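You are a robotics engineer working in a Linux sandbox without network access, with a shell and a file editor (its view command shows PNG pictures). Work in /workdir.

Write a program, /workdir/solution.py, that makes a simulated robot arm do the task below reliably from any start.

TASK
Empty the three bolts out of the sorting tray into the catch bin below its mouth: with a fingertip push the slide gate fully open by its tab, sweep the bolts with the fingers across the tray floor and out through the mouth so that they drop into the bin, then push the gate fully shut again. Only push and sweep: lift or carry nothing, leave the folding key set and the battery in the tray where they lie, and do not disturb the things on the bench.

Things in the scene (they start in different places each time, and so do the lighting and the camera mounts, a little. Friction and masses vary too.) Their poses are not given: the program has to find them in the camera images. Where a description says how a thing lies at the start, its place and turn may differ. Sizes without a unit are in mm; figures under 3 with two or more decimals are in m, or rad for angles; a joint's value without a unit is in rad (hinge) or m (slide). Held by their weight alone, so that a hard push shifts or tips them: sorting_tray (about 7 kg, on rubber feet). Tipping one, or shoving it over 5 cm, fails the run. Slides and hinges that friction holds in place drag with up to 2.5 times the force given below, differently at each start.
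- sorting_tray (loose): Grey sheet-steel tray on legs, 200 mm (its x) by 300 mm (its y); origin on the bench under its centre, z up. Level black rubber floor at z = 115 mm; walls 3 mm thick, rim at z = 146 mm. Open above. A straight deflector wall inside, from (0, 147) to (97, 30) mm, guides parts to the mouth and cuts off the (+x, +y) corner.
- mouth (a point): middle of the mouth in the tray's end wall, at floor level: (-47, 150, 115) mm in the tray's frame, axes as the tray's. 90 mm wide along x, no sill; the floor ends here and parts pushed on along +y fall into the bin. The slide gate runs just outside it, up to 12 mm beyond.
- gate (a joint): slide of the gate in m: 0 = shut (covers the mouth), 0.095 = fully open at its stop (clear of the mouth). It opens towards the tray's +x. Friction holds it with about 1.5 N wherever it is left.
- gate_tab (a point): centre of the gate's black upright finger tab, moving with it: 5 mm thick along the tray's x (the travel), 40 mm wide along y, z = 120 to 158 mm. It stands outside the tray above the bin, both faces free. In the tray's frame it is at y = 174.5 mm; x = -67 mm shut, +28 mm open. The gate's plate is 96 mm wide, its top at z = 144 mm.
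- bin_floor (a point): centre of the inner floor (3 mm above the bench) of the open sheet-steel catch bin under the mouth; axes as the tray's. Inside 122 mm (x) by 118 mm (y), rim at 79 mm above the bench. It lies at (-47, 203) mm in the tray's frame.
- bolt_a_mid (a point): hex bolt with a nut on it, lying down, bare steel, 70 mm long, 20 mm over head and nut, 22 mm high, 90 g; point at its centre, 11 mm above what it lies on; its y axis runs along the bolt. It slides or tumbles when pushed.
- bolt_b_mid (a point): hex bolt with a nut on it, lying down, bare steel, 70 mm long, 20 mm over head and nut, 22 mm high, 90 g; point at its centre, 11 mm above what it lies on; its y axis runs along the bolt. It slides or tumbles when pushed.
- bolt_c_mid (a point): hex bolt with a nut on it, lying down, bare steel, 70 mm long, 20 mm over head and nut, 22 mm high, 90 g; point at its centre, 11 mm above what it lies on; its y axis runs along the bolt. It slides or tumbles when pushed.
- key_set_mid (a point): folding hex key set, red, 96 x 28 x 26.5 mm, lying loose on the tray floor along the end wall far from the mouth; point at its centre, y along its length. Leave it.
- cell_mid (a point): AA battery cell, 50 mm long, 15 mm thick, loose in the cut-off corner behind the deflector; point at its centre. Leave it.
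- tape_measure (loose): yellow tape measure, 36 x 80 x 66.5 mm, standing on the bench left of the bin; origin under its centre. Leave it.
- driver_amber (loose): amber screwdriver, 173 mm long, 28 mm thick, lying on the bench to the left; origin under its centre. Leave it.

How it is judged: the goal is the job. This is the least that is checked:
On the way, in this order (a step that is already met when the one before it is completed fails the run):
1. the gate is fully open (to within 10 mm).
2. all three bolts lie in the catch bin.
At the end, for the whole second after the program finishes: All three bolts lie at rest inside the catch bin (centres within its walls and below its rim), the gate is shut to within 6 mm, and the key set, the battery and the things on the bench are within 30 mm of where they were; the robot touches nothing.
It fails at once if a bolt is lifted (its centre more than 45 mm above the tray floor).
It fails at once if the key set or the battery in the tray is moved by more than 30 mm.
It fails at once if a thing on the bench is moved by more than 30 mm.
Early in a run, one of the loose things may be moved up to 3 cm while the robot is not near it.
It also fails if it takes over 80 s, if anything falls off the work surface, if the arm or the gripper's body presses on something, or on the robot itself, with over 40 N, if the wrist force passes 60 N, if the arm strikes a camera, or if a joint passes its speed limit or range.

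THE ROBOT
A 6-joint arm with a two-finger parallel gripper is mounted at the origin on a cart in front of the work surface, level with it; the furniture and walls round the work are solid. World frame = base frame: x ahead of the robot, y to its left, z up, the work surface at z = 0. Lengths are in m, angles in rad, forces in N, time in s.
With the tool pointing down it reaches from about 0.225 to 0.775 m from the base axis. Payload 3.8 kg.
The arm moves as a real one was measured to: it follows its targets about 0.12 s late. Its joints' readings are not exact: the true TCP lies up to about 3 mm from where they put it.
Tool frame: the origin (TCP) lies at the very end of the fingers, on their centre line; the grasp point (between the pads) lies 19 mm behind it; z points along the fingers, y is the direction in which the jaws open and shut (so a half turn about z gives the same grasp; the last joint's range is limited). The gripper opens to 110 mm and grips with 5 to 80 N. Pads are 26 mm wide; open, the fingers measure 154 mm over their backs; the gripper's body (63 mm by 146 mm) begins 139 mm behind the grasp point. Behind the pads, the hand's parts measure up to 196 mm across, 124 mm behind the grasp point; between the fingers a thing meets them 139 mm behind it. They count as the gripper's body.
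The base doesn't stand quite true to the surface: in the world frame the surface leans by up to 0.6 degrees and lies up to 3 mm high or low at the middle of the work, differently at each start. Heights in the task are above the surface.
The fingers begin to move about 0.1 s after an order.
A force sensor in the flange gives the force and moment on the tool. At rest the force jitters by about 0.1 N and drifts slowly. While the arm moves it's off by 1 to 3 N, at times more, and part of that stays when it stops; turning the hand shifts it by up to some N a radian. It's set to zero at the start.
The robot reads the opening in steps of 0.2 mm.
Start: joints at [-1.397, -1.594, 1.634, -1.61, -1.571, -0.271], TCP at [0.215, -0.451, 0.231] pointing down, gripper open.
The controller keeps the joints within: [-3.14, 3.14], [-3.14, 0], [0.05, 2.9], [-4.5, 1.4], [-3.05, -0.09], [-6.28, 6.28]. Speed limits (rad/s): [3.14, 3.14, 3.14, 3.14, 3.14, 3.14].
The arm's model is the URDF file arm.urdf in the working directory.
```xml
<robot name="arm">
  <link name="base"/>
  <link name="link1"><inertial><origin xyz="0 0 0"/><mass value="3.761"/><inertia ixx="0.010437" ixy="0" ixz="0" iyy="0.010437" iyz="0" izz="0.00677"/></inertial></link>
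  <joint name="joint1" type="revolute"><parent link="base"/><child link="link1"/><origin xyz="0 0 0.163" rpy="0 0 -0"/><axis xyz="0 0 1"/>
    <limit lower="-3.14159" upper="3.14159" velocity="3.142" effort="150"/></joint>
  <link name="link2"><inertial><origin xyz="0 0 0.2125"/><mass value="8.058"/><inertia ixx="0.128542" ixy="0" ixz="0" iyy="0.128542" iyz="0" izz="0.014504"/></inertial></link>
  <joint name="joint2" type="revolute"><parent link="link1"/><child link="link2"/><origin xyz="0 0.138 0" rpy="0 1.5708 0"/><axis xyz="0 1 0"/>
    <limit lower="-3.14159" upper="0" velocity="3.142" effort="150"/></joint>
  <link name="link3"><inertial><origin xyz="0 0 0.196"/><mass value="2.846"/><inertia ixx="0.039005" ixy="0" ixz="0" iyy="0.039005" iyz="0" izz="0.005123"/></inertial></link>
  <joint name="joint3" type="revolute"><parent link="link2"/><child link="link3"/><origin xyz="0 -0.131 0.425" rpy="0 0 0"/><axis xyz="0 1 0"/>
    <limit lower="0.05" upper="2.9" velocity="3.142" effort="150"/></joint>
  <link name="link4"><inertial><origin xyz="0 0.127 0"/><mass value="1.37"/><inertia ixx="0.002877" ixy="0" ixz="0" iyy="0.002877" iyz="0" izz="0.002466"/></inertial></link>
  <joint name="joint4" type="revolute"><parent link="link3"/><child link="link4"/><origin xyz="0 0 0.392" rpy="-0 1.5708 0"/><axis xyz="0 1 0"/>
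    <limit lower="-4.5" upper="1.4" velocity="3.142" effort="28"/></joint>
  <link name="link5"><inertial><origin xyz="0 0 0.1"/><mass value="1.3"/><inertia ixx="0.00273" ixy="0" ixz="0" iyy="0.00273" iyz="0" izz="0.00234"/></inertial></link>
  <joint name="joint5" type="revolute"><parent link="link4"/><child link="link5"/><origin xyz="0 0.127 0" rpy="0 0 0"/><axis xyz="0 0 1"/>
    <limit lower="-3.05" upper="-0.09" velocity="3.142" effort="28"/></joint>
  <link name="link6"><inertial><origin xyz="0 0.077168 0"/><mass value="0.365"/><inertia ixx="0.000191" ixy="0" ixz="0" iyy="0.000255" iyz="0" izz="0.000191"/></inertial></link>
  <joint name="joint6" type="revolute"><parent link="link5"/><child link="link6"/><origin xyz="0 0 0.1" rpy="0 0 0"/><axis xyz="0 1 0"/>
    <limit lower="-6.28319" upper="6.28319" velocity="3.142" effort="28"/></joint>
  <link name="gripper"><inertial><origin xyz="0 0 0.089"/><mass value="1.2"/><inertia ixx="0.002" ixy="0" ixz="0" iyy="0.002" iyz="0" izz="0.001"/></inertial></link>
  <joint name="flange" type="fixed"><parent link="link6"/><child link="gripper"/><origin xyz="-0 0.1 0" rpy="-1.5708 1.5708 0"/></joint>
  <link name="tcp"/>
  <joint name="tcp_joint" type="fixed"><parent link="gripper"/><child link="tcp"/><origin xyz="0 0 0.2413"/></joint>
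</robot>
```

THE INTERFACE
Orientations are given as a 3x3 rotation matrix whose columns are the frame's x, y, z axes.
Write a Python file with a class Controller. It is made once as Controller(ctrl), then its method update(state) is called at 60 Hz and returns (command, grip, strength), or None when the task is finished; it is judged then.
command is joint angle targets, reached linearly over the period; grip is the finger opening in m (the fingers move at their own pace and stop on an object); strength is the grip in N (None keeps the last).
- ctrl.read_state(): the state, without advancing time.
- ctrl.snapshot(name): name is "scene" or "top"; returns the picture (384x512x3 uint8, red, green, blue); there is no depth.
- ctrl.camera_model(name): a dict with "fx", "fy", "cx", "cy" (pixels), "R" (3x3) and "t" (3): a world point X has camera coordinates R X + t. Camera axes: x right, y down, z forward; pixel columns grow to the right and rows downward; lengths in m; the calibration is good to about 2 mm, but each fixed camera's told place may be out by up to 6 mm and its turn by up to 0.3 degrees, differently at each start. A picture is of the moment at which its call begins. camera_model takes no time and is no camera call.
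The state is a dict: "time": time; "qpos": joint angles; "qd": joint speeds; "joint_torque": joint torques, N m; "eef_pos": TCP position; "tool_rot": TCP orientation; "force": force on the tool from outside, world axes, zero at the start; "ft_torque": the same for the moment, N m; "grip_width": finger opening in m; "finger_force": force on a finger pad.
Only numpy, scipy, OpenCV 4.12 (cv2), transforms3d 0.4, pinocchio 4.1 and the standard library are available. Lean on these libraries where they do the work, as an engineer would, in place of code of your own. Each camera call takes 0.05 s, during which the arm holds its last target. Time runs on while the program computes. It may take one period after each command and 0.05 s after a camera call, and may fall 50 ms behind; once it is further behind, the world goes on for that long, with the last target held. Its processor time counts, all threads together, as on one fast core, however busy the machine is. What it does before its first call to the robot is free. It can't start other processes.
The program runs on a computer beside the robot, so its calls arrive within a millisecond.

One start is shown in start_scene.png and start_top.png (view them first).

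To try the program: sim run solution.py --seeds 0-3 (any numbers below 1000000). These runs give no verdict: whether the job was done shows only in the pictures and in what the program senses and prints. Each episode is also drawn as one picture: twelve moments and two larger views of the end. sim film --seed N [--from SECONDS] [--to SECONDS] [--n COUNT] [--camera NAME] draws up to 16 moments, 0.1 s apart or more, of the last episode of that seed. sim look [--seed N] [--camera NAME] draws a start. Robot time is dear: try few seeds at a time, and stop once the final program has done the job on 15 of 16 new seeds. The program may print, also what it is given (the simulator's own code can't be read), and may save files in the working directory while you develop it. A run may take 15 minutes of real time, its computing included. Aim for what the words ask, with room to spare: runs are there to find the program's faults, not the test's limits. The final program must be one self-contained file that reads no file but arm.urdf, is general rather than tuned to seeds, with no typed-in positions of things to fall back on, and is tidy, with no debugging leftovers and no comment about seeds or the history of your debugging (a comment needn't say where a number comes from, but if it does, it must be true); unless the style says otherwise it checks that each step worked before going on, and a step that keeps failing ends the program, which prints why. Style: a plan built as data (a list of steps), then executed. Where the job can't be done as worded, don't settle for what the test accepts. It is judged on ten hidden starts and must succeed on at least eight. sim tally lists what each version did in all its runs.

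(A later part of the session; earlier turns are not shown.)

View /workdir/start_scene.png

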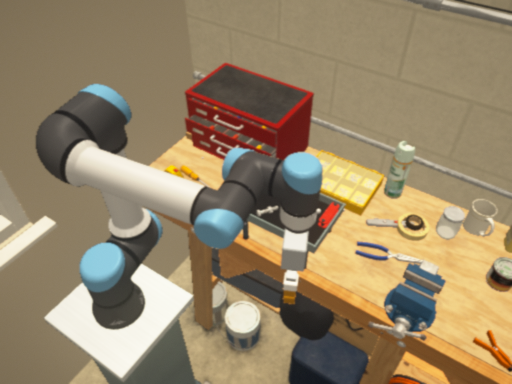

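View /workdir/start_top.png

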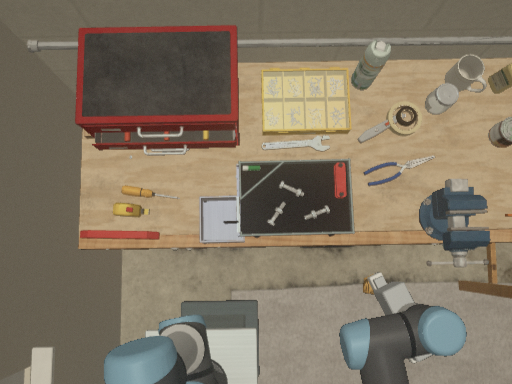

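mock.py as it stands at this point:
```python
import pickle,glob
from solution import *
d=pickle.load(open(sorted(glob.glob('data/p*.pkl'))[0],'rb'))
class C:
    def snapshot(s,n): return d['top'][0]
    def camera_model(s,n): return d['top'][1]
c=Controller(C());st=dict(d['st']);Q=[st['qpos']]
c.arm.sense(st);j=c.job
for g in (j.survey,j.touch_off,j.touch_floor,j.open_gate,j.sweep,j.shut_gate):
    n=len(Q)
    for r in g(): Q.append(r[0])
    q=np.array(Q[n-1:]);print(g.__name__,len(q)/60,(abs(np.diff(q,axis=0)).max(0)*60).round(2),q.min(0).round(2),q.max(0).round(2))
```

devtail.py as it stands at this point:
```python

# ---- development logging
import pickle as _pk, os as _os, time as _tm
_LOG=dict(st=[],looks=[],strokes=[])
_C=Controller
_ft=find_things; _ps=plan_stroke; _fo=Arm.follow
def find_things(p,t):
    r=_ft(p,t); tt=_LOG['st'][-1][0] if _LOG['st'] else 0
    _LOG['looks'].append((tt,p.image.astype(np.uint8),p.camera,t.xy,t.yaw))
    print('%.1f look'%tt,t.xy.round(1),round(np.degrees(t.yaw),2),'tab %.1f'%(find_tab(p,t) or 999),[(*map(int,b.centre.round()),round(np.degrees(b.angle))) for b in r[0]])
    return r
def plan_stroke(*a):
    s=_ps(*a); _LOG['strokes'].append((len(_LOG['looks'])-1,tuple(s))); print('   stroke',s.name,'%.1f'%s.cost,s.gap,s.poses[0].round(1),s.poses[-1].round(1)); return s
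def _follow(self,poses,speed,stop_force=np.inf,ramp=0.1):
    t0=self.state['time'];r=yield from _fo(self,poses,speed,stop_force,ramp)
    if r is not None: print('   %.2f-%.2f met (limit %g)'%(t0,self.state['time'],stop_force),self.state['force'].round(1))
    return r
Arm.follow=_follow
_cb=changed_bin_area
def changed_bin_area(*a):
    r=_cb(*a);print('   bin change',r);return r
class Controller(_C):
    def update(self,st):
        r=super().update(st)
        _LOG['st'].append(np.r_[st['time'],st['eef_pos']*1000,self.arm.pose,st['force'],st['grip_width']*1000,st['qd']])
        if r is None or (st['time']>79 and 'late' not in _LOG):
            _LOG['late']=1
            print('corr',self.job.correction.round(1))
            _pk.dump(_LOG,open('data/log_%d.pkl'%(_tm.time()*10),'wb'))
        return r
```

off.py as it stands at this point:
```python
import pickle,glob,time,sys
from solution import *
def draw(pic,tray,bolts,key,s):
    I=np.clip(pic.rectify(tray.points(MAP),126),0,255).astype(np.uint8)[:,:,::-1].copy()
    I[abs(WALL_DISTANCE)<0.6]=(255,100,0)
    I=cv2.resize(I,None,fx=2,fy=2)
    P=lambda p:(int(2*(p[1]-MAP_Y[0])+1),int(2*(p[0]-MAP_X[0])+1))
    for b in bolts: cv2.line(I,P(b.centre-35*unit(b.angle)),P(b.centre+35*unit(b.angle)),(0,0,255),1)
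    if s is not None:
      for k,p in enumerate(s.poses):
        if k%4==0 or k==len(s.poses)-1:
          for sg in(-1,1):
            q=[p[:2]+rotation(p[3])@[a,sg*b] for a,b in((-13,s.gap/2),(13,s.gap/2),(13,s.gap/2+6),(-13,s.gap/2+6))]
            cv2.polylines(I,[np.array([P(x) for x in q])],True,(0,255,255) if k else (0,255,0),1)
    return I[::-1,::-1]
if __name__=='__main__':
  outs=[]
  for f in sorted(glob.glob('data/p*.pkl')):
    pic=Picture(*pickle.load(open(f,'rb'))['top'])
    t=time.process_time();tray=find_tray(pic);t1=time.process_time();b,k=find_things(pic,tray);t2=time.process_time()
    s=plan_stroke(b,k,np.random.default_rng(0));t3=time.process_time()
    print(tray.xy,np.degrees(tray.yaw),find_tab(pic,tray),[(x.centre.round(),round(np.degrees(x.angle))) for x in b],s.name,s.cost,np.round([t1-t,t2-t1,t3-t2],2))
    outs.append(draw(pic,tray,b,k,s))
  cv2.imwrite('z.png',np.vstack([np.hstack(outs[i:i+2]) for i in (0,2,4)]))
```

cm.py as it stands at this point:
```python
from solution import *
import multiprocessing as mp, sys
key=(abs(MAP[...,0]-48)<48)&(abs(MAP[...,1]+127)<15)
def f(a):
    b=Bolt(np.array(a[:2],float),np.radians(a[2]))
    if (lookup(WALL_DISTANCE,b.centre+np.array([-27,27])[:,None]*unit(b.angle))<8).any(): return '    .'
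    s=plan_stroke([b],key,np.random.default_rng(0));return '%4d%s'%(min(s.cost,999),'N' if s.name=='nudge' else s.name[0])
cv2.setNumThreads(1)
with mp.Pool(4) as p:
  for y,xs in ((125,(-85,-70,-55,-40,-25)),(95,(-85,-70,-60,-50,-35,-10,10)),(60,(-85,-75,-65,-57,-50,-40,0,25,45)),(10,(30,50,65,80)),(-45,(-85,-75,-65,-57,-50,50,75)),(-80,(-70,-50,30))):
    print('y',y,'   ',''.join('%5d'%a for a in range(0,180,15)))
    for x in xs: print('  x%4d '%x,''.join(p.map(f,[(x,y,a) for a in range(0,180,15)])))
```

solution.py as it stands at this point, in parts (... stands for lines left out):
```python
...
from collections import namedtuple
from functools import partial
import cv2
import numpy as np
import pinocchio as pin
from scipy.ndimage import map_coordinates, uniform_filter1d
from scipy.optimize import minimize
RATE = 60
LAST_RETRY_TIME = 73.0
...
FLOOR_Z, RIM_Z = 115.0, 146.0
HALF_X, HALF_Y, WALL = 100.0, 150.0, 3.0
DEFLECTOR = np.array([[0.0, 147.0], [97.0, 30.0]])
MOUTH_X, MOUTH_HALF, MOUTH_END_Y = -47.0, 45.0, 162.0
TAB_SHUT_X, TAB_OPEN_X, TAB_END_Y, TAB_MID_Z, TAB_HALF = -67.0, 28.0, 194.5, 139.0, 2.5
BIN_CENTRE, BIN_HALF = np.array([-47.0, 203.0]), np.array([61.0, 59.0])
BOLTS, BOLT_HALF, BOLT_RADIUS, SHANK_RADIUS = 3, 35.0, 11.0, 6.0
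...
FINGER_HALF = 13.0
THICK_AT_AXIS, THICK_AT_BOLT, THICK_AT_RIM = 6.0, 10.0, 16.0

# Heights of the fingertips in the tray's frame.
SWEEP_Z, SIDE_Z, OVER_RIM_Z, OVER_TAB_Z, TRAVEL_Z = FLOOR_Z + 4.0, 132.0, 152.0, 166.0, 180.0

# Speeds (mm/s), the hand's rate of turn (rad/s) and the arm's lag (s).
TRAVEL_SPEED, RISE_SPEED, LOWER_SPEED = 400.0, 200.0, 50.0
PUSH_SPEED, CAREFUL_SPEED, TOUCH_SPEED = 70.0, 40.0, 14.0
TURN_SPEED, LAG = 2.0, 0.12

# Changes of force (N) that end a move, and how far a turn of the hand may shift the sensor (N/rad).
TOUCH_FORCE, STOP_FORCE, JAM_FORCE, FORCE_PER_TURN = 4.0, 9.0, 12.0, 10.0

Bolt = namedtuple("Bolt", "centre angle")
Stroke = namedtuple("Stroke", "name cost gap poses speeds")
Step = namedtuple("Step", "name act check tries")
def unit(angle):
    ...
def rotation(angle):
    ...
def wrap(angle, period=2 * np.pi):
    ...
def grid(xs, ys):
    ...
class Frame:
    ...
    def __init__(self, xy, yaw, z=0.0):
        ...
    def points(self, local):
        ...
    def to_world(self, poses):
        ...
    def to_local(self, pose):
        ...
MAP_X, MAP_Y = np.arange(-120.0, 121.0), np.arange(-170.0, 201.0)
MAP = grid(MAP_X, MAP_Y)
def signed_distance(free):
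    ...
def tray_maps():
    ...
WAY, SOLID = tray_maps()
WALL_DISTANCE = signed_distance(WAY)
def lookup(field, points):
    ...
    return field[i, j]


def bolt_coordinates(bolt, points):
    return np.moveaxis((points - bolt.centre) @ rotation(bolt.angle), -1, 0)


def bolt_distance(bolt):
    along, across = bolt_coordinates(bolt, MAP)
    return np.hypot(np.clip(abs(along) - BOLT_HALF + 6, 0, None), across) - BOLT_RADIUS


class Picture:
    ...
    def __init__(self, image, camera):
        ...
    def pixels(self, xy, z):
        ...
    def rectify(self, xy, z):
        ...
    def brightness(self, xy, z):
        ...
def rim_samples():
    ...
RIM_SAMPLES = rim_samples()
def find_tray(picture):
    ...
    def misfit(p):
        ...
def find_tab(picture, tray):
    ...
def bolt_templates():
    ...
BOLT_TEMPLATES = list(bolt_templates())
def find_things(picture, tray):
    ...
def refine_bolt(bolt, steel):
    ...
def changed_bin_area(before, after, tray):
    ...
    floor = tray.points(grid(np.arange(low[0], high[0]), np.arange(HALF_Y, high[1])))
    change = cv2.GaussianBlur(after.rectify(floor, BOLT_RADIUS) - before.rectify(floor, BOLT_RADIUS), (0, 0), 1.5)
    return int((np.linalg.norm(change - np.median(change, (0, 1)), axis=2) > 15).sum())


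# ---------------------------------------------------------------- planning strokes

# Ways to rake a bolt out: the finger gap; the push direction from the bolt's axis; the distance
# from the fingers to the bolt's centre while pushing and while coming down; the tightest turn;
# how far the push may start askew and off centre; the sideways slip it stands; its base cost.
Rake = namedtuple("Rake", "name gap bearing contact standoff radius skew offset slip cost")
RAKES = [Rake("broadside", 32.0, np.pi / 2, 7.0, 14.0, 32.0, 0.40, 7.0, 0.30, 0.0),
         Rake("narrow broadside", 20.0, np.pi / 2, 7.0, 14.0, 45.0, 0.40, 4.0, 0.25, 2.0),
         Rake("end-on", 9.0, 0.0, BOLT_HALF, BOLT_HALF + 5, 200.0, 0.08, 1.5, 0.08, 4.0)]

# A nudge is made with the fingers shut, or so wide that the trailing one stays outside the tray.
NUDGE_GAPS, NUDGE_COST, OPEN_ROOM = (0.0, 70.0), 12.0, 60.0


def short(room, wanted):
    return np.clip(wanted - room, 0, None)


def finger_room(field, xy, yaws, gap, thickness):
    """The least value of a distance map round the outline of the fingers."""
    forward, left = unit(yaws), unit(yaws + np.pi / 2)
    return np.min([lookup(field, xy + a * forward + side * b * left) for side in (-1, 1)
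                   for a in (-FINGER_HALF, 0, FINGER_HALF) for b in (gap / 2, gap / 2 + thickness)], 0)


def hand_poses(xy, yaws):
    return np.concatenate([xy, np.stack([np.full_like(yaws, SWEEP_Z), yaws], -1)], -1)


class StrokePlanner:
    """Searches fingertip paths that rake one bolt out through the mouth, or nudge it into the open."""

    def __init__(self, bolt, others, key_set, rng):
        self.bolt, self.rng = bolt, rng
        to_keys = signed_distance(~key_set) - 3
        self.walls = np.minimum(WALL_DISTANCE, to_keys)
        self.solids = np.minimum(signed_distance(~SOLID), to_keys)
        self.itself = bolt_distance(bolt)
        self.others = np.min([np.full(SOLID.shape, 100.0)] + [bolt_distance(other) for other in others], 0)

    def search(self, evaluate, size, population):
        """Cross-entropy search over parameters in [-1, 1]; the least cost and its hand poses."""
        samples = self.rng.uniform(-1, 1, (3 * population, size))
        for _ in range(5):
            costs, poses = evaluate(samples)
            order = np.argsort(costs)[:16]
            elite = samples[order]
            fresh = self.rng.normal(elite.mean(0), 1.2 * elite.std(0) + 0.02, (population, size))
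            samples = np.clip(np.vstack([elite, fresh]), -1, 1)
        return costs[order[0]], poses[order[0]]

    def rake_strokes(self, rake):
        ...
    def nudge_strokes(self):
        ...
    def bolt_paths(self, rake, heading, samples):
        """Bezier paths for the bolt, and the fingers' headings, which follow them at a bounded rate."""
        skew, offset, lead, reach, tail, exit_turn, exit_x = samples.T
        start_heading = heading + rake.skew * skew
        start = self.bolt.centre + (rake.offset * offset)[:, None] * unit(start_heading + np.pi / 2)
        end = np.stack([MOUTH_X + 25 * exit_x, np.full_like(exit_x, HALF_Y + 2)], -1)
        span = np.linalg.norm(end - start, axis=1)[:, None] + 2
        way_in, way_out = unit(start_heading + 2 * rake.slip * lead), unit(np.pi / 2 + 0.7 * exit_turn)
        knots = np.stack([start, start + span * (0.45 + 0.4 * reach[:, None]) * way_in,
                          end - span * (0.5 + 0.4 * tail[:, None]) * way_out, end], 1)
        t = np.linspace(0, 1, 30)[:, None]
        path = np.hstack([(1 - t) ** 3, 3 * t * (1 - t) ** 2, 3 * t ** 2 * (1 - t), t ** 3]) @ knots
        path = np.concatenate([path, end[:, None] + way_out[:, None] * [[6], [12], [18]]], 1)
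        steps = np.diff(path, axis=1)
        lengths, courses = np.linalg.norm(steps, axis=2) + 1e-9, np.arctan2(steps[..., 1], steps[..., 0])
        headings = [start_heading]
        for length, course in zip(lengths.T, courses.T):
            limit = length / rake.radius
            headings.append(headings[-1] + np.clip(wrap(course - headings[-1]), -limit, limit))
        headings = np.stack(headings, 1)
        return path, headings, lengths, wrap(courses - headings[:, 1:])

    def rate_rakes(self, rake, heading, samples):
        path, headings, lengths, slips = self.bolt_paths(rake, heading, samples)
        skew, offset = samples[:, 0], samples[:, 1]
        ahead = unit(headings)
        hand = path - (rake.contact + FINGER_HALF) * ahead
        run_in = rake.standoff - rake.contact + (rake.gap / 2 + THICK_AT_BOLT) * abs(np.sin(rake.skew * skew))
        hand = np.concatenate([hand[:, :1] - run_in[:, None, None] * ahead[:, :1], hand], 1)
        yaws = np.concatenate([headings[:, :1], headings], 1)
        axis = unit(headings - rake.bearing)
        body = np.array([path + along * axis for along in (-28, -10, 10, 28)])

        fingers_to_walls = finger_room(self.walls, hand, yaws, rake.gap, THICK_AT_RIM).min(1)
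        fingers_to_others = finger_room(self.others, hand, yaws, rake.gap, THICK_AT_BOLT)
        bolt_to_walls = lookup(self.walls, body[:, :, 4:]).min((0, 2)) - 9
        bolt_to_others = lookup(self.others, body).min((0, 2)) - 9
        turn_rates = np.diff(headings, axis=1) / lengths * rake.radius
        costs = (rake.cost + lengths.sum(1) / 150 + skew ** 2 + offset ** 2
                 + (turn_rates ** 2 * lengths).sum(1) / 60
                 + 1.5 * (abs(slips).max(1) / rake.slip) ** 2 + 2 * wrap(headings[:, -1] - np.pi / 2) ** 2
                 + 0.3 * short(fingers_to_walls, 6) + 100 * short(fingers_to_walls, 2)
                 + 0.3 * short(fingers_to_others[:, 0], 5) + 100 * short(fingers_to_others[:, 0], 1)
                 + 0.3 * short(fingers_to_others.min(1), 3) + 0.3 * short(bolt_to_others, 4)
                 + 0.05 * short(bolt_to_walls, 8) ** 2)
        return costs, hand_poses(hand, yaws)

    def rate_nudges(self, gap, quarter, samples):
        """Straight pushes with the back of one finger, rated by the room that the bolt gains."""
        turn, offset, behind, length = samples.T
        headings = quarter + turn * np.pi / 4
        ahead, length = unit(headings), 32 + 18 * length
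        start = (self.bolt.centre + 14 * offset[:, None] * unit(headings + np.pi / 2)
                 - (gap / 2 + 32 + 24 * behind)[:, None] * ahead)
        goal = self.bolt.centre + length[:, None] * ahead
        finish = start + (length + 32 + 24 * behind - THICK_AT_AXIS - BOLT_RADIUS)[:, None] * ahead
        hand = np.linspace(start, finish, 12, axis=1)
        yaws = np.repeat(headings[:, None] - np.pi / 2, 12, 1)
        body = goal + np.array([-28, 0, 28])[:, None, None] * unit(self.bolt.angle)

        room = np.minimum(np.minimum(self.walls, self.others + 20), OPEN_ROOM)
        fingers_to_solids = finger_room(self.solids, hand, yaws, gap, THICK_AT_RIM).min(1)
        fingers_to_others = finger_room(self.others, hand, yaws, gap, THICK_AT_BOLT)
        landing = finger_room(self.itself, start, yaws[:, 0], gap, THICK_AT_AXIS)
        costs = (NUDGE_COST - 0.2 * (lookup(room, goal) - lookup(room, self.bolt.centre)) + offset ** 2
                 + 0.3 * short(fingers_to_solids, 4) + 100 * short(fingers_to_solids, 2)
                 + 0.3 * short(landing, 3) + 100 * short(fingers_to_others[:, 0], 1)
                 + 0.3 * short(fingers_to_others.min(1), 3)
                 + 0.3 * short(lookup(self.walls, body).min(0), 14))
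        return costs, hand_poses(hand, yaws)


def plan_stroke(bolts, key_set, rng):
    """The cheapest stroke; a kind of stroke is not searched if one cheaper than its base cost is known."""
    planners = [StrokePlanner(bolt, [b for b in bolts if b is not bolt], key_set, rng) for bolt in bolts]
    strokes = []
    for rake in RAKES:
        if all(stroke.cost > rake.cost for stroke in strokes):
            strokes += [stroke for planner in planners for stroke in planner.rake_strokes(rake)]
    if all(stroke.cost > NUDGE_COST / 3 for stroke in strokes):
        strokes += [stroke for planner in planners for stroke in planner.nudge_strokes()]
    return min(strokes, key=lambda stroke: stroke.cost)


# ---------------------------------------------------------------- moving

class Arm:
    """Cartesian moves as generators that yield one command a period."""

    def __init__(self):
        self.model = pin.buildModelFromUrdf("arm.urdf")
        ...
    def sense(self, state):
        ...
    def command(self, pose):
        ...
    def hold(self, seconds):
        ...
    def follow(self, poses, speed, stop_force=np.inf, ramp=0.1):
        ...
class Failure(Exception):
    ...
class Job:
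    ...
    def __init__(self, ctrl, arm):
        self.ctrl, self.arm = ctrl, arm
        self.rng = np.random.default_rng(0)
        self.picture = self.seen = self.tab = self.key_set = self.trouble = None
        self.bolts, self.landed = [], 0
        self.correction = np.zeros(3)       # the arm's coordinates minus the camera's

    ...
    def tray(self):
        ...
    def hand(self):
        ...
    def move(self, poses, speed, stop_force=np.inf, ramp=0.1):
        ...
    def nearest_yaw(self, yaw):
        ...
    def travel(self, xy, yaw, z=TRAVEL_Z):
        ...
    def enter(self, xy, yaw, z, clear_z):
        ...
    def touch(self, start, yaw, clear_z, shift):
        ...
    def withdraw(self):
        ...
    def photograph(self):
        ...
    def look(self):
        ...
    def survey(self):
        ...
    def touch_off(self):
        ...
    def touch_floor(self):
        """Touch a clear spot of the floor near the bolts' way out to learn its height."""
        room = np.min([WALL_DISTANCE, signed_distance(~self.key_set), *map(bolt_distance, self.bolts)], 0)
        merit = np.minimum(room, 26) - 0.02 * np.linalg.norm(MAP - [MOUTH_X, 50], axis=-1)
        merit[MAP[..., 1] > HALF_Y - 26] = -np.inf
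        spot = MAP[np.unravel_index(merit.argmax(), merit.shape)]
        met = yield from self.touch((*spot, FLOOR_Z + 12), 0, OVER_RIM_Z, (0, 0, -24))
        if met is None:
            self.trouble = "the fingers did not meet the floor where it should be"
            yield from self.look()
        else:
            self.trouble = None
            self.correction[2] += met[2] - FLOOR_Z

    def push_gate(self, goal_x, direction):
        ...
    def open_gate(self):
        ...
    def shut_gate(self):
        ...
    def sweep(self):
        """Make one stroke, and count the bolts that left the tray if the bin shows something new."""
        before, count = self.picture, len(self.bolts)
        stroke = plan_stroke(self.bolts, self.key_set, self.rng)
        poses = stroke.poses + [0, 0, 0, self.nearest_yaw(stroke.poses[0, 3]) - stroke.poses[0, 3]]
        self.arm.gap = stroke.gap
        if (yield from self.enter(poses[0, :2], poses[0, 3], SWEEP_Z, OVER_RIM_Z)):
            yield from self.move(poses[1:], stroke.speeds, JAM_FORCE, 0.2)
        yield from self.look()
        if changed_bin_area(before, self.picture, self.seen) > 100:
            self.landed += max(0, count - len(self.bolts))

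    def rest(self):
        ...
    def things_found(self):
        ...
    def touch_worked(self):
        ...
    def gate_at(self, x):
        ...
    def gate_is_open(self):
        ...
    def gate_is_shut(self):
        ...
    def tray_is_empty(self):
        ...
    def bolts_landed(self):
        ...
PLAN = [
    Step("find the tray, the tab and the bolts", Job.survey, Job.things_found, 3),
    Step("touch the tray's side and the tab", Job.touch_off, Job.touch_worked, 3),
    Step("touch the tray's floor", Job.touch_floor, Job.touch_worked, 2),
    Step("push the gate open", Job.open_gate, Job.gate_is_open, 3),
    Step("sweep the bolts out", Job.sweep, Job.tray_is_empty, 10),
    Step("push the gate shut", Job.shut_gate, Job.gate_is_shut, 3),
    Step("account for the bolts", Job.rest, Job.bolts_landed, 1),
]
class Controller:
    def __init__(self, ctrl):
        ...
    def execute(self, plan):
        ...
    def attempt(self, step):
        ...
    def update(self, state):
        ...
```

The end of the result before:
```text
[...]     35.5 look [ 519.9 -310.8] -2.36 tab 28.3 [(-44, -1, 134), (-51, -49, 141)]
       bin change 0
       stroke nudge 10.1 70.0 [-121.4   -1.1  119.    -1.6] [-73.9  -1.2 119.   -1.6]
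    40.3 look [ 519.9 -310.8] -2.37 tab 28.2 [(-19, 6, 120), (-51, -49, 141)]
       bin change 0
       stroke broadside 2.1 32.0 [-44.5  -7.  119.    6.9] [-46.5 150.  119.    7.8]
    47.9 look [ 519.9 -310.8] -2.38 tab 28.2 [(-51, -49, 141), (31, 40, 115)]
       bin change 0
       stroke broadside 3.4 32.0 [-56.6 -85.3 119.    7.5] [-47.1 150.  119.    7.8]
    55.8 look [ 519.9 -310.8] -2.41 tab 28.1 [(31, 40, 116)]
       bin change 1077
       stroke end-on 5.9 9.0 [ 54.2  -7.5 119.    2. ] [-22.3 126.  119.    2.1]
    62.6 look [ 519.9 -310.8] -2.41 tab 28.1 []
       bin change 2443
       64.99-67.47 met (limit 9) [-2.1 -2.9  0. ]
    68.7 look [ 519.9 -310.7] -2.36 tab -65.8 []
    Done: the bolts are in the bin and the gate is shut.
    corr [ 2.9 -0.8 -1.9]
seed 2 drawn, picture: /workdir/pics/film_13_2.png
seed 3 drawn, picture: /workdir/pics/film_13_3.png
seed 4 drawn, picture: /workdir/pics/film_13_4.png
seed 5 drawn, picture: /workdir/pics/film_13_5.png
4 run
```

```bash
cd /workdir; python - <<'E'
import pickle,glob
for i,f in enumerate(sorted(glob.glob('data/log_*'))):
    L=pickle.load(open(f,'rb'));print(i,L['looks'][0][3],L['st'][-1][0])
E
cat > v2.py <<'E'
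import pickle,glob,sys
from off import *
rows=[]
fs=sorted(glob.glob('data/log_*'))
for a in sys.argv[1:]:
    x,ns=a.split(':')
    L=min((pickle.load(open(f,'rb')) for f in fs),key=lambda L:np.linalg.norm(abs(L['looks'][0][3])-np.array(x.split('/'),float)))
    st=dict(L['strokes'])
    for n in map(int,ns.split(',')):
        n+=min(st);t,im,cam,xy,yaw=L['looks'][n]
        rows.append(draw(Picture(im,cam),Frame(xy,yaw),[],None,Stroke(*st[n]) if n in st else None))
while len(rows)%2: rows.append(rows[0]*0)
cv2.imwrite('z.png',np.vstack([np.hstack(rows[i:i+2]) for i in range(0,len(rows),2)]))
E
python v2.py 519.3/290:0,1 519.9/310.8:1,2,3,4; sim film --seed 2 --from 23.6 --to 26.6 --n 16 --camera scene
```

View /workdir/z.png

```text
0 [ 495.54052976 -341.24186541] 48.7
1 [ 498.98180046 -322.46827287] 49.975
2 [ 519.85195639 -310.73489493] 68.925
3 [ 519.32816539 -289.91390879] 76.275
picture: /workdir/pics/part_0_2.png
```

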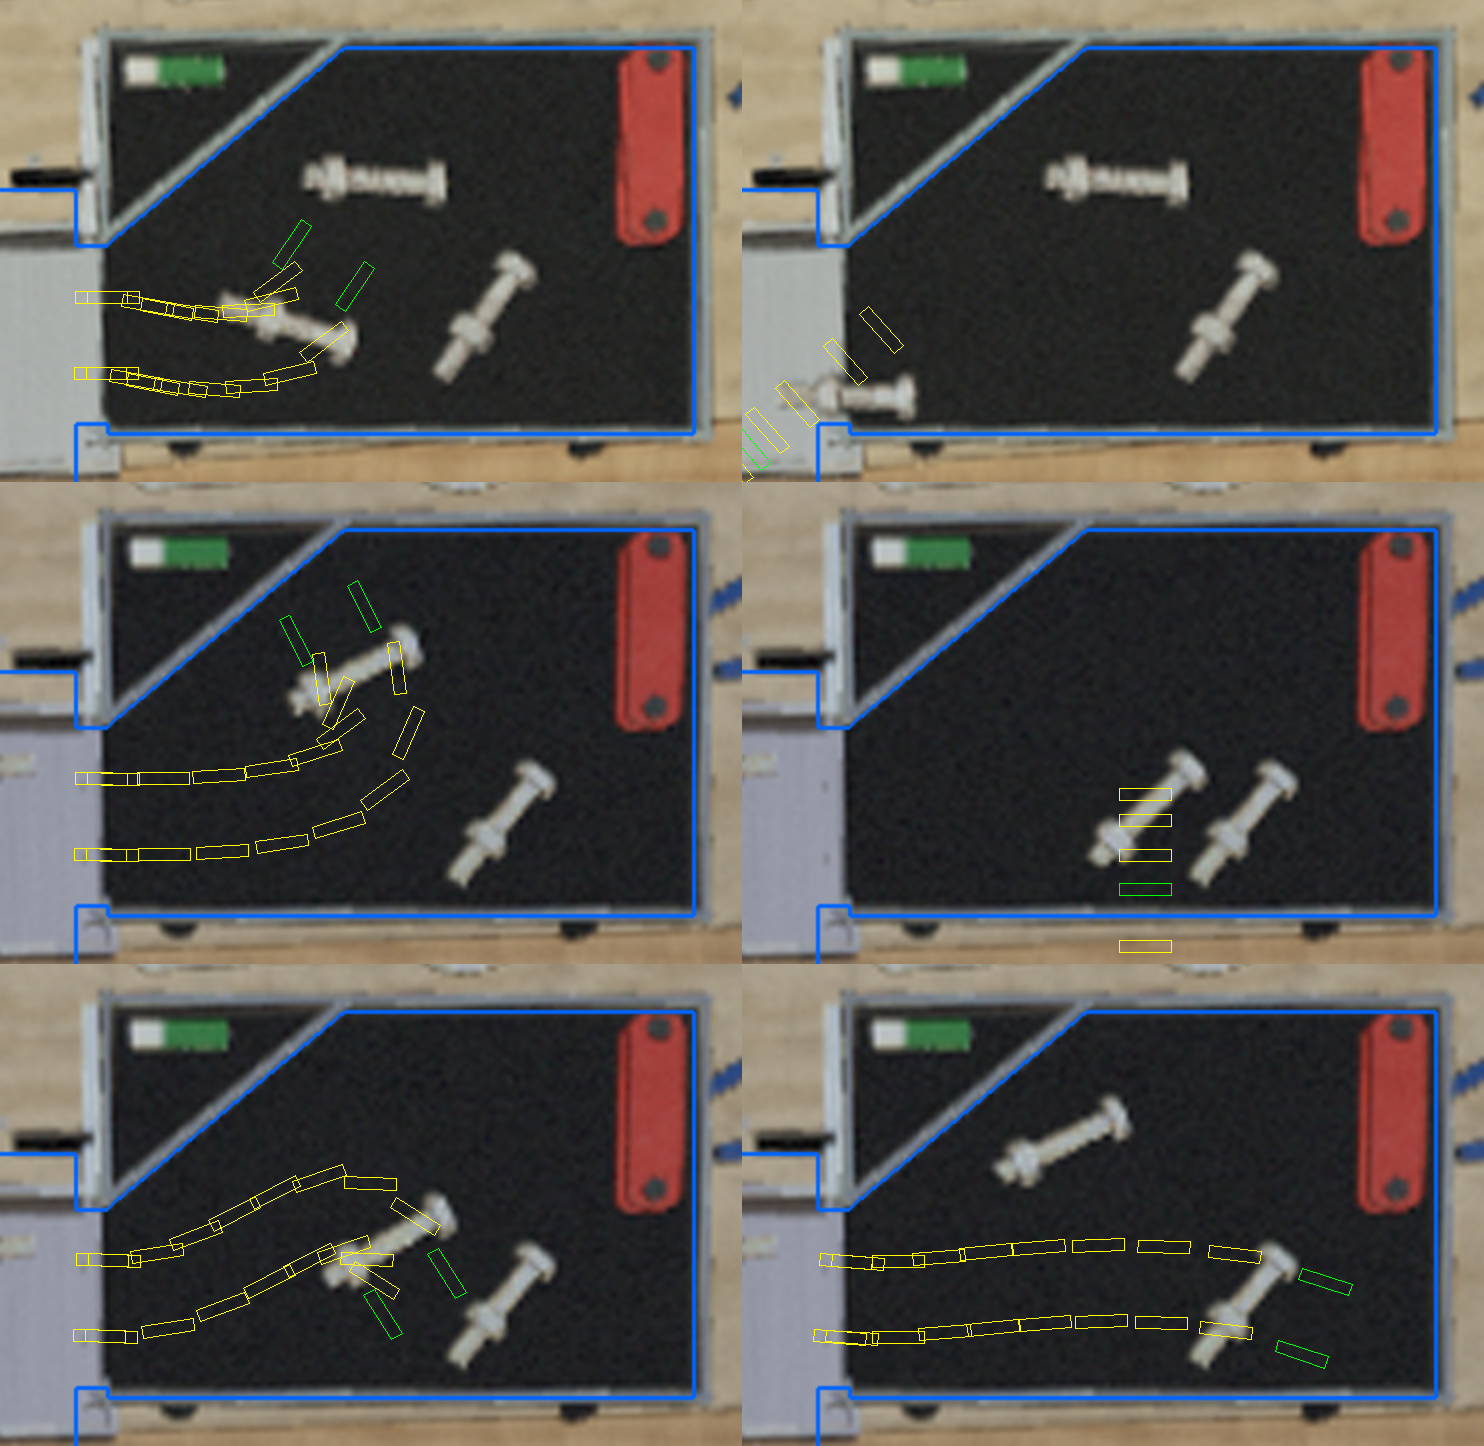

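```bash
cd /workdir; sim film --seed 5 --from 42.3 --to 44.6 --n 16 --camera scene; python -c "
import cv2;a=cv2.imread('pics/part_0_2.png');print(a.shape)"; ls pics
```

```text
picture: /workdir/pics/part_1_5.png
(900, 1200, 3)
film_13_2.png
film_13_3.png
film_13_4.png
film_13_5.png
film_7_0.png
film_9_0.png
look_1.png
part_0_2.png
part_1_5.png
```

```bash
cd /workdir; python -c "
import cv2,numpy as np;a=cv2.imread('pics/part_1_5.png')
t=[cv2.resize(a[r*225+95:r*225+150,c*300+130:c*300+205],None,fx=6,fy=6,interpolation=cv2.INTER_CUBIC) for r in range(4) for c in range(4)]
cv2.imwrite('z.png',np.vstack([np.hstack(t[i:i+4]) for i in range(0,16,4)]))"
```

View /workdir/z.png

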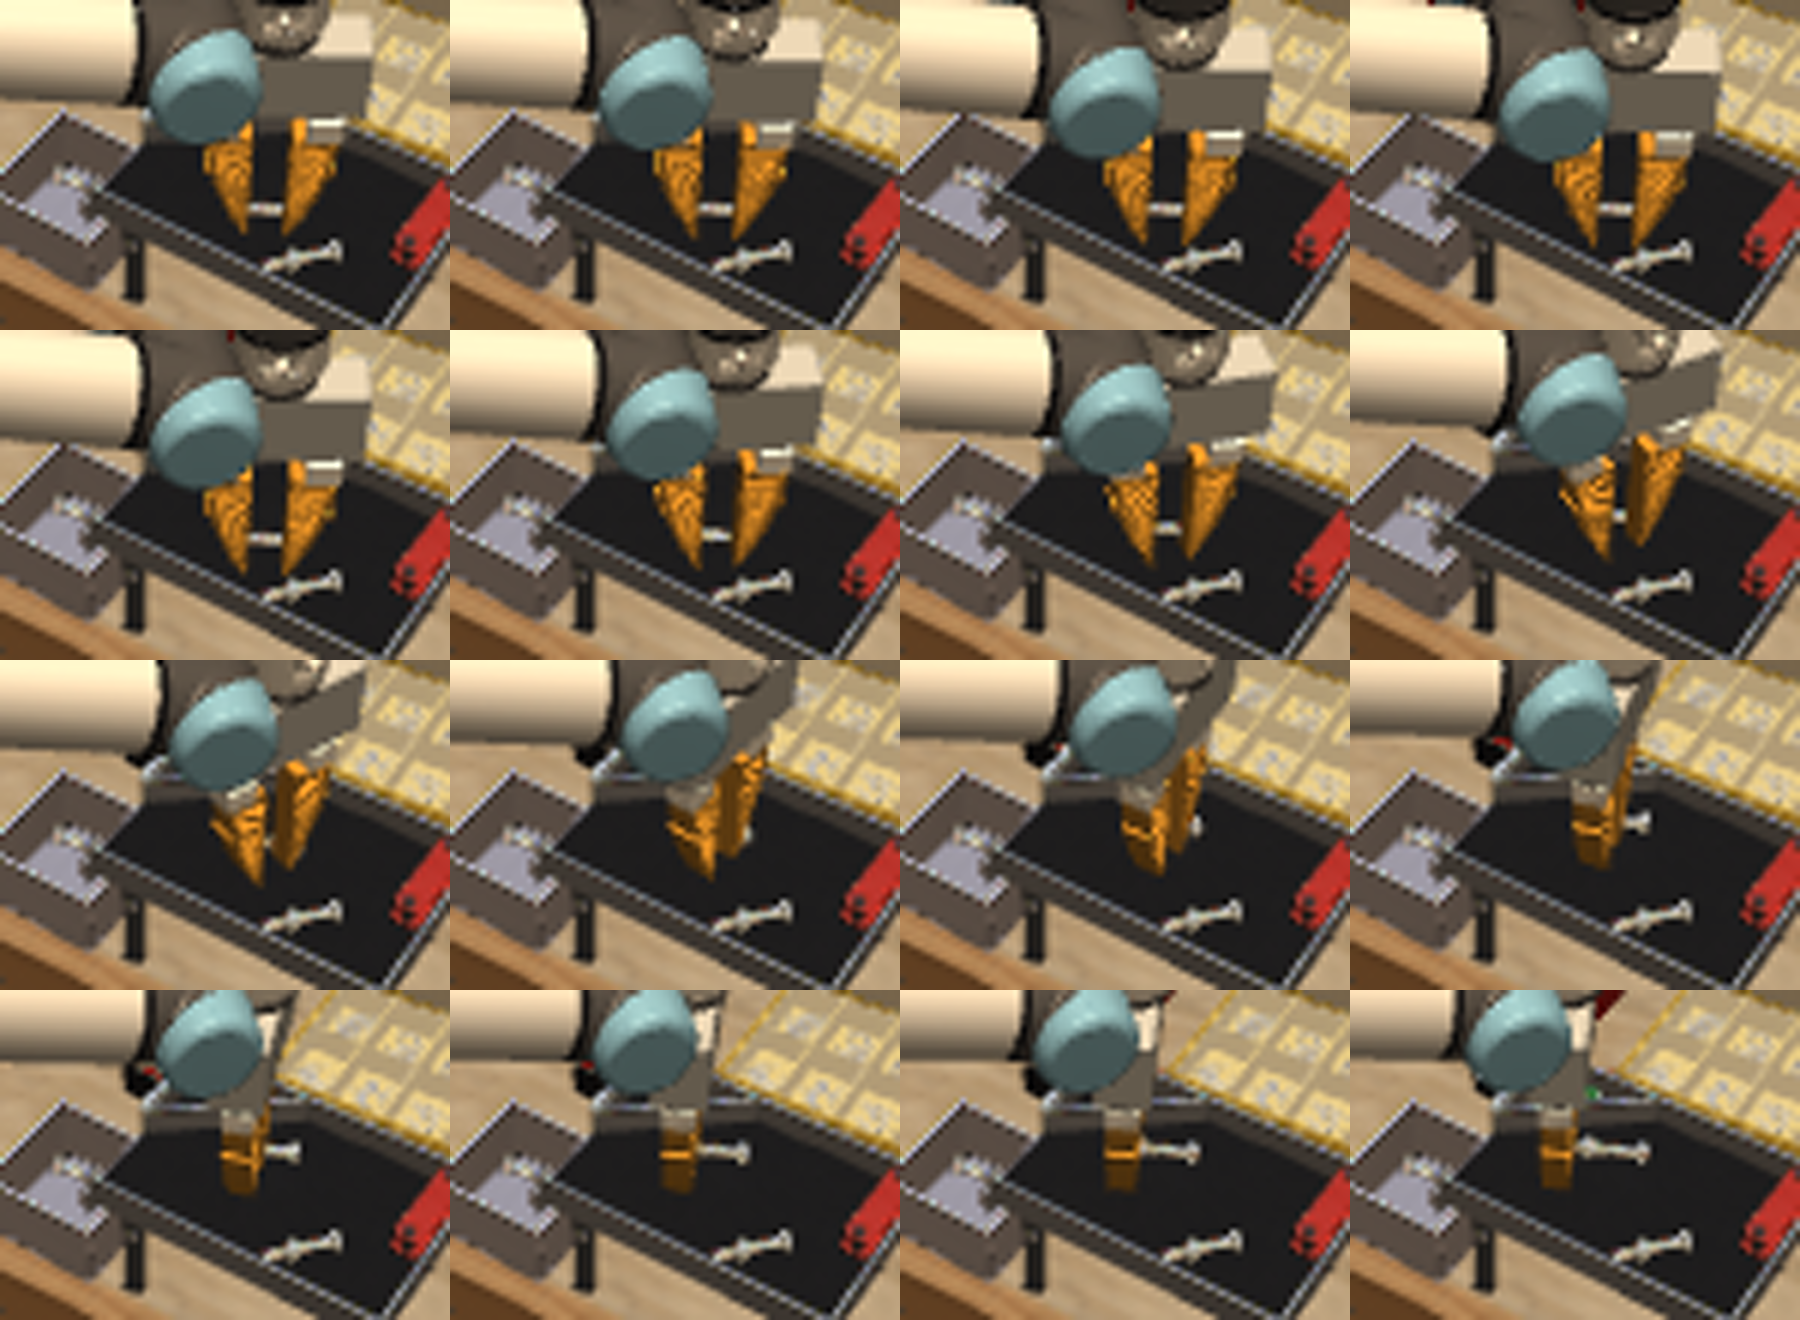

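```bash
cd /workdir; cp solution.py v2_sol.py; python - <<'E'
s=open('solution.py').read()
def rep(a,b):
    global s
    assert a in s,a
    s=s.replace(a,b)
a=s.index("# Ways to rake a bolt out");b=s.index("def short(")
s=s[:a]+'''# Ways to rake a bolt out: the finger gap; the push direction from the bolt's axis; the distance
# from the fingers to the bolt's centre while pushing and while coming down; the tightest curve
# (a rolling bolt runs straight on out of a tight one); how far the push may start askew and off
# centre; the sideways slip it stands; its base cost.
Rake = namedtuple("Rake", "name gap bearing contact standoff radius skew offset slip cost")
BROADSIDE = Rake("broadside", 32.0, np.pi / 2, 7.0, 14.0, 100.0, 0.25, 6.0, 0.18, 0.0)
END_ON = Rake("end-on", 9.0, 0.0, BOLT_HALF, BOLT_HALF + 5, 250.0, 0.08, 1.5, 0.08, 3.0)

# To turn a bolt, the open fingers come down on either side of it and push its two ends round.
# They never close on it, so the hand turns by TURN_SLACK before they meet it.
TURN_GAP, TURN_SLACK, TURN_COST = 32.0, np.radians(30), 1.2

# A nudge is made with the fingers shut, or so wide that the trailing one stays outside the tray.
NUDGE_GAPS, NUDGE_COST, OPEN_ROOM = (0.0, 70.0), 11.0, 60.0


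'''+s[b:]
rep('''    def __init__(self, bolt, others, key_set, rng):
        self.bolt, self.rng = bolt, rng
''','''    def __init__(self, bolt, others, key_set, futile, rng):
        self.bolt, self.futile, self.rng = bolt, futile, rng
''')
rep('"""Searches fingertip paths that rake one bolt out through the mouth, or nudge it into the open."""','''"""Searches fingertip paths that rake one bolt out, turn it to face the mouth, or nudge it into the open.

    `futile` lists the start poses of earlier strokes that moved nothing; these are shunned.
    """''')
a=s.index("    def search(self");b=s.index("        skew, offset, lead")
s=s[:a]+'''    def search(self, rate, size):
        """Cross-entropy search over parameters in [-1, 1]; the best entry of each array that `rate` gives."""
        samples = self.rng.uniform(-1, 1, (300, size))
        for _ in range(5):
            costs, poses, *extras = rate(samples)
            for start in self.futile:
                costs += 0.4 * short(np.linalg.norm(poses[:, 0, :2] - start[:2], axis=1), 12)
            order = np.argsort(costs)[:16]
            elite = samples[order]
            fresh = self.rng.normal(elite.mean(0), 1.2 * elite.std(0) + 0.02, (100, size))
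            samples = np.clip(np.vstack([elite, fresh]), -1, 1)
        return [values[order[0]] for values in (costs, poses, *extras)]

    def rake_strokes(self, rake, bolt):
        for heading in bolt.angle + rake.bearing + np.array([0, np.pi]):
            if np.sin(heading) > -0.2:
                cost, poses = self.search(partial(self.rate_rakes, rake, bolt.centre, heading), 7)
                speeds = np.where(poses[1:, 1] > HALF_Y - 55, CAREFUL_SPEED, PUSH_SPEED)
                yield Stroke(rake.name, cost, rake.gap, poses, speeds)

    def direct_strokes(self):
        for rake in (BROADSIDE, END_ON):
            yield from self.rake_strokes(rake, self.bolt)

    def turn_strokes(self):
        """A turn costs what the rake that can follow it costs, and more."""
        for sense in (-1, 1):
            cost, poses, centre, angle = self.search(partial(self.rate_turns, sense), 3)
            cost += min(stroke.cost for stroke in self.rake_strokes(BROADSIDE, Bolt(centre, angle)))
            yield Stroke("turn", cost, TURN_GAP, poses, CAREFUL_SPEED)

    def nudge_strokes(self):
        for gap in NUDGE_GAPS:
            for quarter in np.arange(4) * np.pi / 2:
                cost, poses = self.search(partial(self.rate_nudges, gap, quarter), 4)
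                yield Stroke("nudge", cost, gap, poses, CAREFUL_SPEED)

    @staticmethod
    def bolt_paths(rake, centre, heading, samples):
        """Bezier paths for the bolt, and the fingers' headings, which follow them at a bounded rate."""
'''+s[b:]
rep("start = self.bolt.centre + (rake.offset","start = centre + (rake.offset")
rep("def rate_rakes(self, rake, heading, samples):\n        path, headings, lengths, slips = self.bolt_paths(rake, heading, samples)","def rate_rakes(self, rake, centre, heading, samples):\n        path, headings, lengths, slips = self.bolt_paths(rake, centre, heading, samples)")
rep("(turn_rates ** 2 * lengths).sum(1) / 60","(turn_rates ** 2 * lengths).sum(1) / 50")
rep('''    def rate_nudges(''','''    def rate_turns(self, sense, samples):
        """Shove the bolt sideways, then turn it in the given sense until it lies across its way out."""
        along, shove, aim = samples.T
        axis, across = unit(self.bolt.angle), unit(self.bolt.angle + np.pi / 2)
        along, shove = 8 * along[:, None], 40 * shove[:, None]
        start = self.bolt.centre + along * axis
        pivot = start + shove * across
        to_mouth = [MOUTH_X, HALF_Y + 10] - pivot
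        angle = 1.25 * np.arctan2(-to_mouth[:, 0], to_mouth[:, 1]) + 0.2 * aim
        turn = sense * ((sense * (angle - self.bolt.angle)) % np.pi)
        centre = pivot - along * unit(self.bolt.angle + turn)
        overshoot = np.clip(shove, -1, 1) * (TURN_GAP / 2 - BOLT_RADIUS)
        hand = np.concatenate([np.linspace(start, pivot + overshoot * across, 4, axis=1),
                               np.repeat(pivot[:, None], 10, 1)], 1)
        turned = np.linspace(0, turn + sense * TURN_SLACK, 9, axis=1)
        yaws = self.bolt.angle + np.hstack([np.zeros((len(turn), 4)), turned, turned[:, -1:] - sense * 0.2])
        swept = unit(self.bolt.angle + np.linspace(0, turn, 9, axis=1)[:, 1:])
        ends = np.array([pivot[:, None] + (end - along[:, None]) * swept for end in (-28, 28)])

        fingers_to_walls = finger_room(self.walls, hand, yaws, TURN_GAP, THICK_AT_RIM).min(1)
        fingers_to_others = finger_room(self.others, hand, yaws, TURN_GAP, THICK_AT_BOLT)
        ends_to_walls = lookup(self.walls, ends).min(0) - 9
        costs = (TURN_COST + abs(turn) / 4 + abs(shove[:, 0]) / 80 + (along[:, 0] / 12) ** 2 + 0.3 * aim ** 2
                 + 0.3 * short(fingers_to_walls, 6) + 100 * short(fingers_to_walls, 2)
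                 + 0.3 * short(fingers_to_others[:, 0], 5) + 100 * short(fingers_to_others[:, 0], 1)
                 + 0.2 * short(fingers_to_others.min(1), 3)
                 + 0.2 * short(lookup(self.others, ends).min((0, 2)) - 9, 3)
                 + 0.4 * short(ends_to_walls.min(1), 4) + 0.1 * short(ends_to_walls[:, -1], 13))
        return costs, hand_poses(hand, yaws), centre, angle

    def rate_nudges(''')
rep('''        room = np.minimum(np.minimum(self.walls, self.others + 20), OPEN_ROOM)
''','''        room = np.minimum(np.minimum(self.walls, self.others + 20), OPEN_ROOM)
        gain = np.where(goal[:, 1] > MOUTH_END_Y + 5, OPEN_ROOM, lookup(room, goal)) - lookup(room, self.bolt.centre)
''')
rep("0.2 * (lookup(room, goal) - lookup(room, self.bolt.centre)) + offset ** 2","0.2 * gain + offset ** 2 + 100 * short(HALF_Y - start[:, 1], FINGER_HALF)")
rep("0.3 * short(lookup(self.walls, body).min(0), 14))","0.3 * short(lookup(self.walls, body).min(0), 12))")
a=s.index("def plan_stroke");b=s.index("# ---------------------------------------------------------------- moving")
s=s[:a]+'''def plan_stroke(bolts, key_set, futile, rng):
    """The cheapest stroke; the dearer kinds are searched only if no cheap stroke has been found."""
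    planners = [StrokePlanner(bolt, [b for b in bolts if b is not bolt], key_set, futile, rng) for bolt in bolts]
    strokes = []
    for kind, good_enough in ((StrokePlanner.direct_strokes, 2.0), (StrokePlanner.turn_strokes, 4.5),
                              (StrokePlanner.nudge_strokes, np.inf)):
        strokes += [stroke for planner in planners for stroke in kind(planner)]
        best = min(strokes, key=lambda stroke: stroke.cost)
        if best.cost < good_enough:
            break
    return best


'''+s[b:]
rep("self.bolts, self.landed = [], 0","self.bolts, self.futile, self.landed = [], [], 0")
rep("before, count = self.picture, len(self.bolts)\n        stroke = plan_stroke(self.bolts, self.key_set, self.rng)","before, bolts = self.picture, self.bolts\n        stroke = plan_stroke(bolts, self.key_set, self.futile, self.rng)")
rep('''max(0, count - len(self.bolts))
''','''max(0, len(bolts) - len(self.bolts))
        if all(any(same_place(old, new) for new in self.bolts) for old in bolts):
            self.futile.append(poses[0])
        else:
            self.futile.clear()
''')
rep('''def bolt_distance(bolt):''','''def same_place(a, b):
    return np.linalg.norm(a.centre - b.centre) < 6 and abs(wrap(a.angle - b.angle, np.pi)) < 0.2


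def bolt_distance(bolt):''')
rep("TRAVEL_SPEED, RISE_SPEED, LOWER_SPEED = 400.0, 200.0, 50.0","TRAVEL_SPEED, RISE_SPEED, LOWER_SPEED = 480.0, 250.0, 55.0")
rep("70.0, 40.0, 14.0","70.0, 45.0, 20.0")
rep("FLOOR_Z + 12), 0, OVER_RIM_Z, (0, 0, -24)","FLOOR_Z + 10), 0, OVER_RIM_Z, (0, 0, -20)")
open('solution.py','w').write(s)
d=open('devtail.py').read()
d=d.replace("s.poses[-1].round(1))","s.poses[-1].round(1),'expect %.0f'%(np.degrees(s.poses[-2,3]-np.sign(s.poses[-2,3]-s.poses[0,3])*TURN_SLACK)%180) if s.name=='turn' else '')")
open('devtail.py','w').write(d)
E
sed -i "s/,k,np.random/,k,[],np.random/" off.py; sed -i "s/key,np.random/key,[],np.random/; s/((125,/((148,(-84,-78,-60,-47,-20)),(125,/" cm.py;  python off.py; python mock.py; OMP_NUM_THREADS=1 python cm.py
```

```text
[ 513.61857211 -330.40945703] -5.779136463215394 -65.03261865190339 [(array([-31.,  44.]), 88), (array([34., 16.]), 33), (array([-40., -35.]), 27)] turn 3.319636523373181 [0.11 0.27 1.18]
[ 495.54052976 -341.24186541] 1.6671027424359994 -58.58043229151006 [(array([40., -3.]), 39), (array([-47.,  63.]), 8), (array([-54., -46.]), 2)] broadside 0.8948128682463988 [0.1  0.28 0.66]
[ 504.52089181 -258.0063817 ] 6.142294910650247 -59.23974715677948 [(array([35., -5.]), 46), (array([-44., -52.]), 92), (array([-48.,  56.]), 8)] broadside 0.9689476455955764 [0.1  0.26 0.75]
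[ 519.32816539 -289.91390879] -4.689841736604811 -58.5369607807316 [(array([30., 13.]), 86), (array([-42.,  57.]), 73), (array([-38., -40.]), 145)] turn 2.289710735377613 [0.1  0.27 1.18]
[ 498.98180046 -322.46827287] -4.893367640321776 -54.9327296037591 [(array([42.,  6.]), 24), (array([-44.,  67.]), 158), (array([-42., -47.]), 7)] broadside 1.8121430114686707 [0.09 0.25 0.62]
[ 519.85195639 -310.73489493] -2.3545458216396318 -59.93312143939368 [(array([-42.,  70.]), 149), (array([-51., -49.]), 141), (array([25., 23.]), 118)] turn 2.1218689853935464 [0.09 0.27 1.12]
survey 1.0166666666666666 [0.77 0.74 0.68 0.46 0.   0.77] [-1.4  -1.86  1.63 -1.74 -1.57 -0.27] [-1.11 -1.59  1.99 -1.61 -1.57  0.02]
touch_off 4.933333333333334 [1.12 0.78 0.63 0.46 0.   1.3 ] [-1.11 -1.86  1.84 -1.87 -1.57 -1.  ] [-0.76 -1.6   1.99 -1.69 -1.57  0.02]
touch_floor 3.9833333333333334 [0.89 1.01 0.9  0.65 0.   0.89] [-1.11 -1.86  1.73 -1.93 -1.57 -1.  ] [-0.8  -1.47  1.99 -1.69 -1.57 -0.7 ]
open_gate 5.4 [1.25 0.83 0.85 0.43 0.   1.25] [-1.11 -1.86  1.64 -1.87 -1.57 -1.  ] [-0.51 -1.39  1.99 -1.69 -1.57 -0.41]
sweep 4.65 [0.86 1.03 1.01 0.54 0.   2.  ] [-1.11 -1.86  1.62 -1.88 -1.57 -2.2 ] [-0.77 -1.39  1.99 -1.69 -1.57 -0.44]
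shut_gate 4.066666666666666 [1.22 0.71 0.64 0.44 0.   1.22] [-1.11 -1.86  1.75 -1.87 -1.57 -1.  ] [-0.56 -1.53  1.99 -1.69 -1.57 -0.45]
y 148         0   15   30   45   60   75   90  105  120  135  150  165
  x -84      .    .    .    .    .    .   1N   0N   0N    .    .    .
  x -78      .    .    .    .    .   1N   1N   1N   1N    .    .    .
  x -60      .    .   2t   4t   5N   4e   4e   3e   4e   5N   5N    .
  x -47     0b   2b   5b   7t   3t   3t   4e   3t   4e   5e   3b   1b
  x -20      .    .    .    .   2N   2N   2N   2N   2N   2N    .    .
y 125         0   15   30   45   60   75   90  105  120  135  150  165
  x -85      .    .    .    .    .    .    .    .    .    .    .    .
  x -70      .    .    .    .   4N   4N   3e   4N   4N    .    .    .
  x -55     1b   2t   2t   1t   1t   2t   2t   2t   2t   2t   2t   1b
  x -40     1b   0b   1b   1t   2t   2t   2t   2t   2t   2t   2t   2t
  x -25     3t    .    .    .   2t   2t   3e   3e   3e   4e   4t   3t
y 95         0   15   30   45   60   75   90  105  120  135  150  165
  x -85      .    .    .    .    .    .   5N    .    .    .    .    .
  x -70      .    .    .    .   4N   4N   3e   4N   5N    .    .    .
  x -60     1b   2t   2t   2t   2t   3t   2t   3t   2t   2t   2t   2b
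  x -50     0b   1b   1t   2t   2t   2t   2t   2t   2t   2t   1t   0b
  x -35     1b   0b   1b   2t   2t   2t   2t   2t   2t   2t   2t   2t
  x -10     3t   3t   3b   3b   2t   3t   3t   3t   3t   3t   3t   3t
  x  10      .    .    .    .    .    .    .   8N   6e   7e   8N    .
y 60         0   15   30   45   60   75   90  105  120  135  150  165
  x -85      .    .    .    .    .    .   5N    .    .    .    .    .
  x -75      .    .    .    .   4N   4N   4N   4N   4N    .    .    .
  x -65      .    .   2t   3t   5N   5N   3e   5N   5N   3t   2t    .
  x -57     1b   2b   2t   2t   2t   2t   2t   2t   2t   2t   2t   1b
  x -50     0b   1b   2t   2t   2t   2t   2t   2t   2t   2t   2t   1b
  x -40     0b   1b   1b   2t   2t   2t   2t   2t   2t   2t   2t   1b
  x   0     3t   2b   1b   2b   2b   3t   3t   3t   3t   3t   3t   3t
  x  25     4t   4t    .    .   3t   3t   4t   5t   5e   5e   5t   4t
  x  45      .    .    .    .    .    .    .    .   9N   9N   9N    .
y 10         0   15   30   45   60   75   90  105  120  135  150  165
  x  30     3t   2b   2b   2b   2b   3b   3t   3t   3t   3t   3t   3t
  x  50     5b   3b   4b   7t   4t   5t   5t   5t   5t   5t   5t   5t
  x  65      .    .   6N   5t   5N   5N   5N   5N   5N   5N   5N    .
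  x  80      .    .    .    .    .    .    .   5N    .    .    .    .
y -45         0   15   30   45   60   75   90  105  120  135  150  165
  x -85      .    .    .    .    .    .   5N    .    .    .    .    .
  x -75      .    .    .    .   4N   4N   4N   4N   4N    .    .    .
  x -65      .    .   3t   3t   5N   5N   4e   5N   5N   3t   3t    .
  x -57     1b   2b   3t   3t   3t   3t   3t   3t   3t   3t   2t   2b
  x -50     1b   1b   2t   2t   3t   3t   3t   3t   3t   2t   2t   1b
  x  50     3b   2b   3b   5t   5t   5t   5t   5t   5t   5t   5t   4b
  x  75      .    .    .    .    .   4N   4N   4N    .    .    .    .
y -80         0   15   30   45   60   75   90  105  120  135  150  165
  x -70      .    .    .    .   6N   6N   5N   5N   4N    .    .    .
  x -50     1b   2b   3t   3t   3t   3t   3t   3t   3t   3t   3t   1b
  x  30     8N   7N   6N   5N   5N   4t   5N   5N   6N   7N   7N   8N
```

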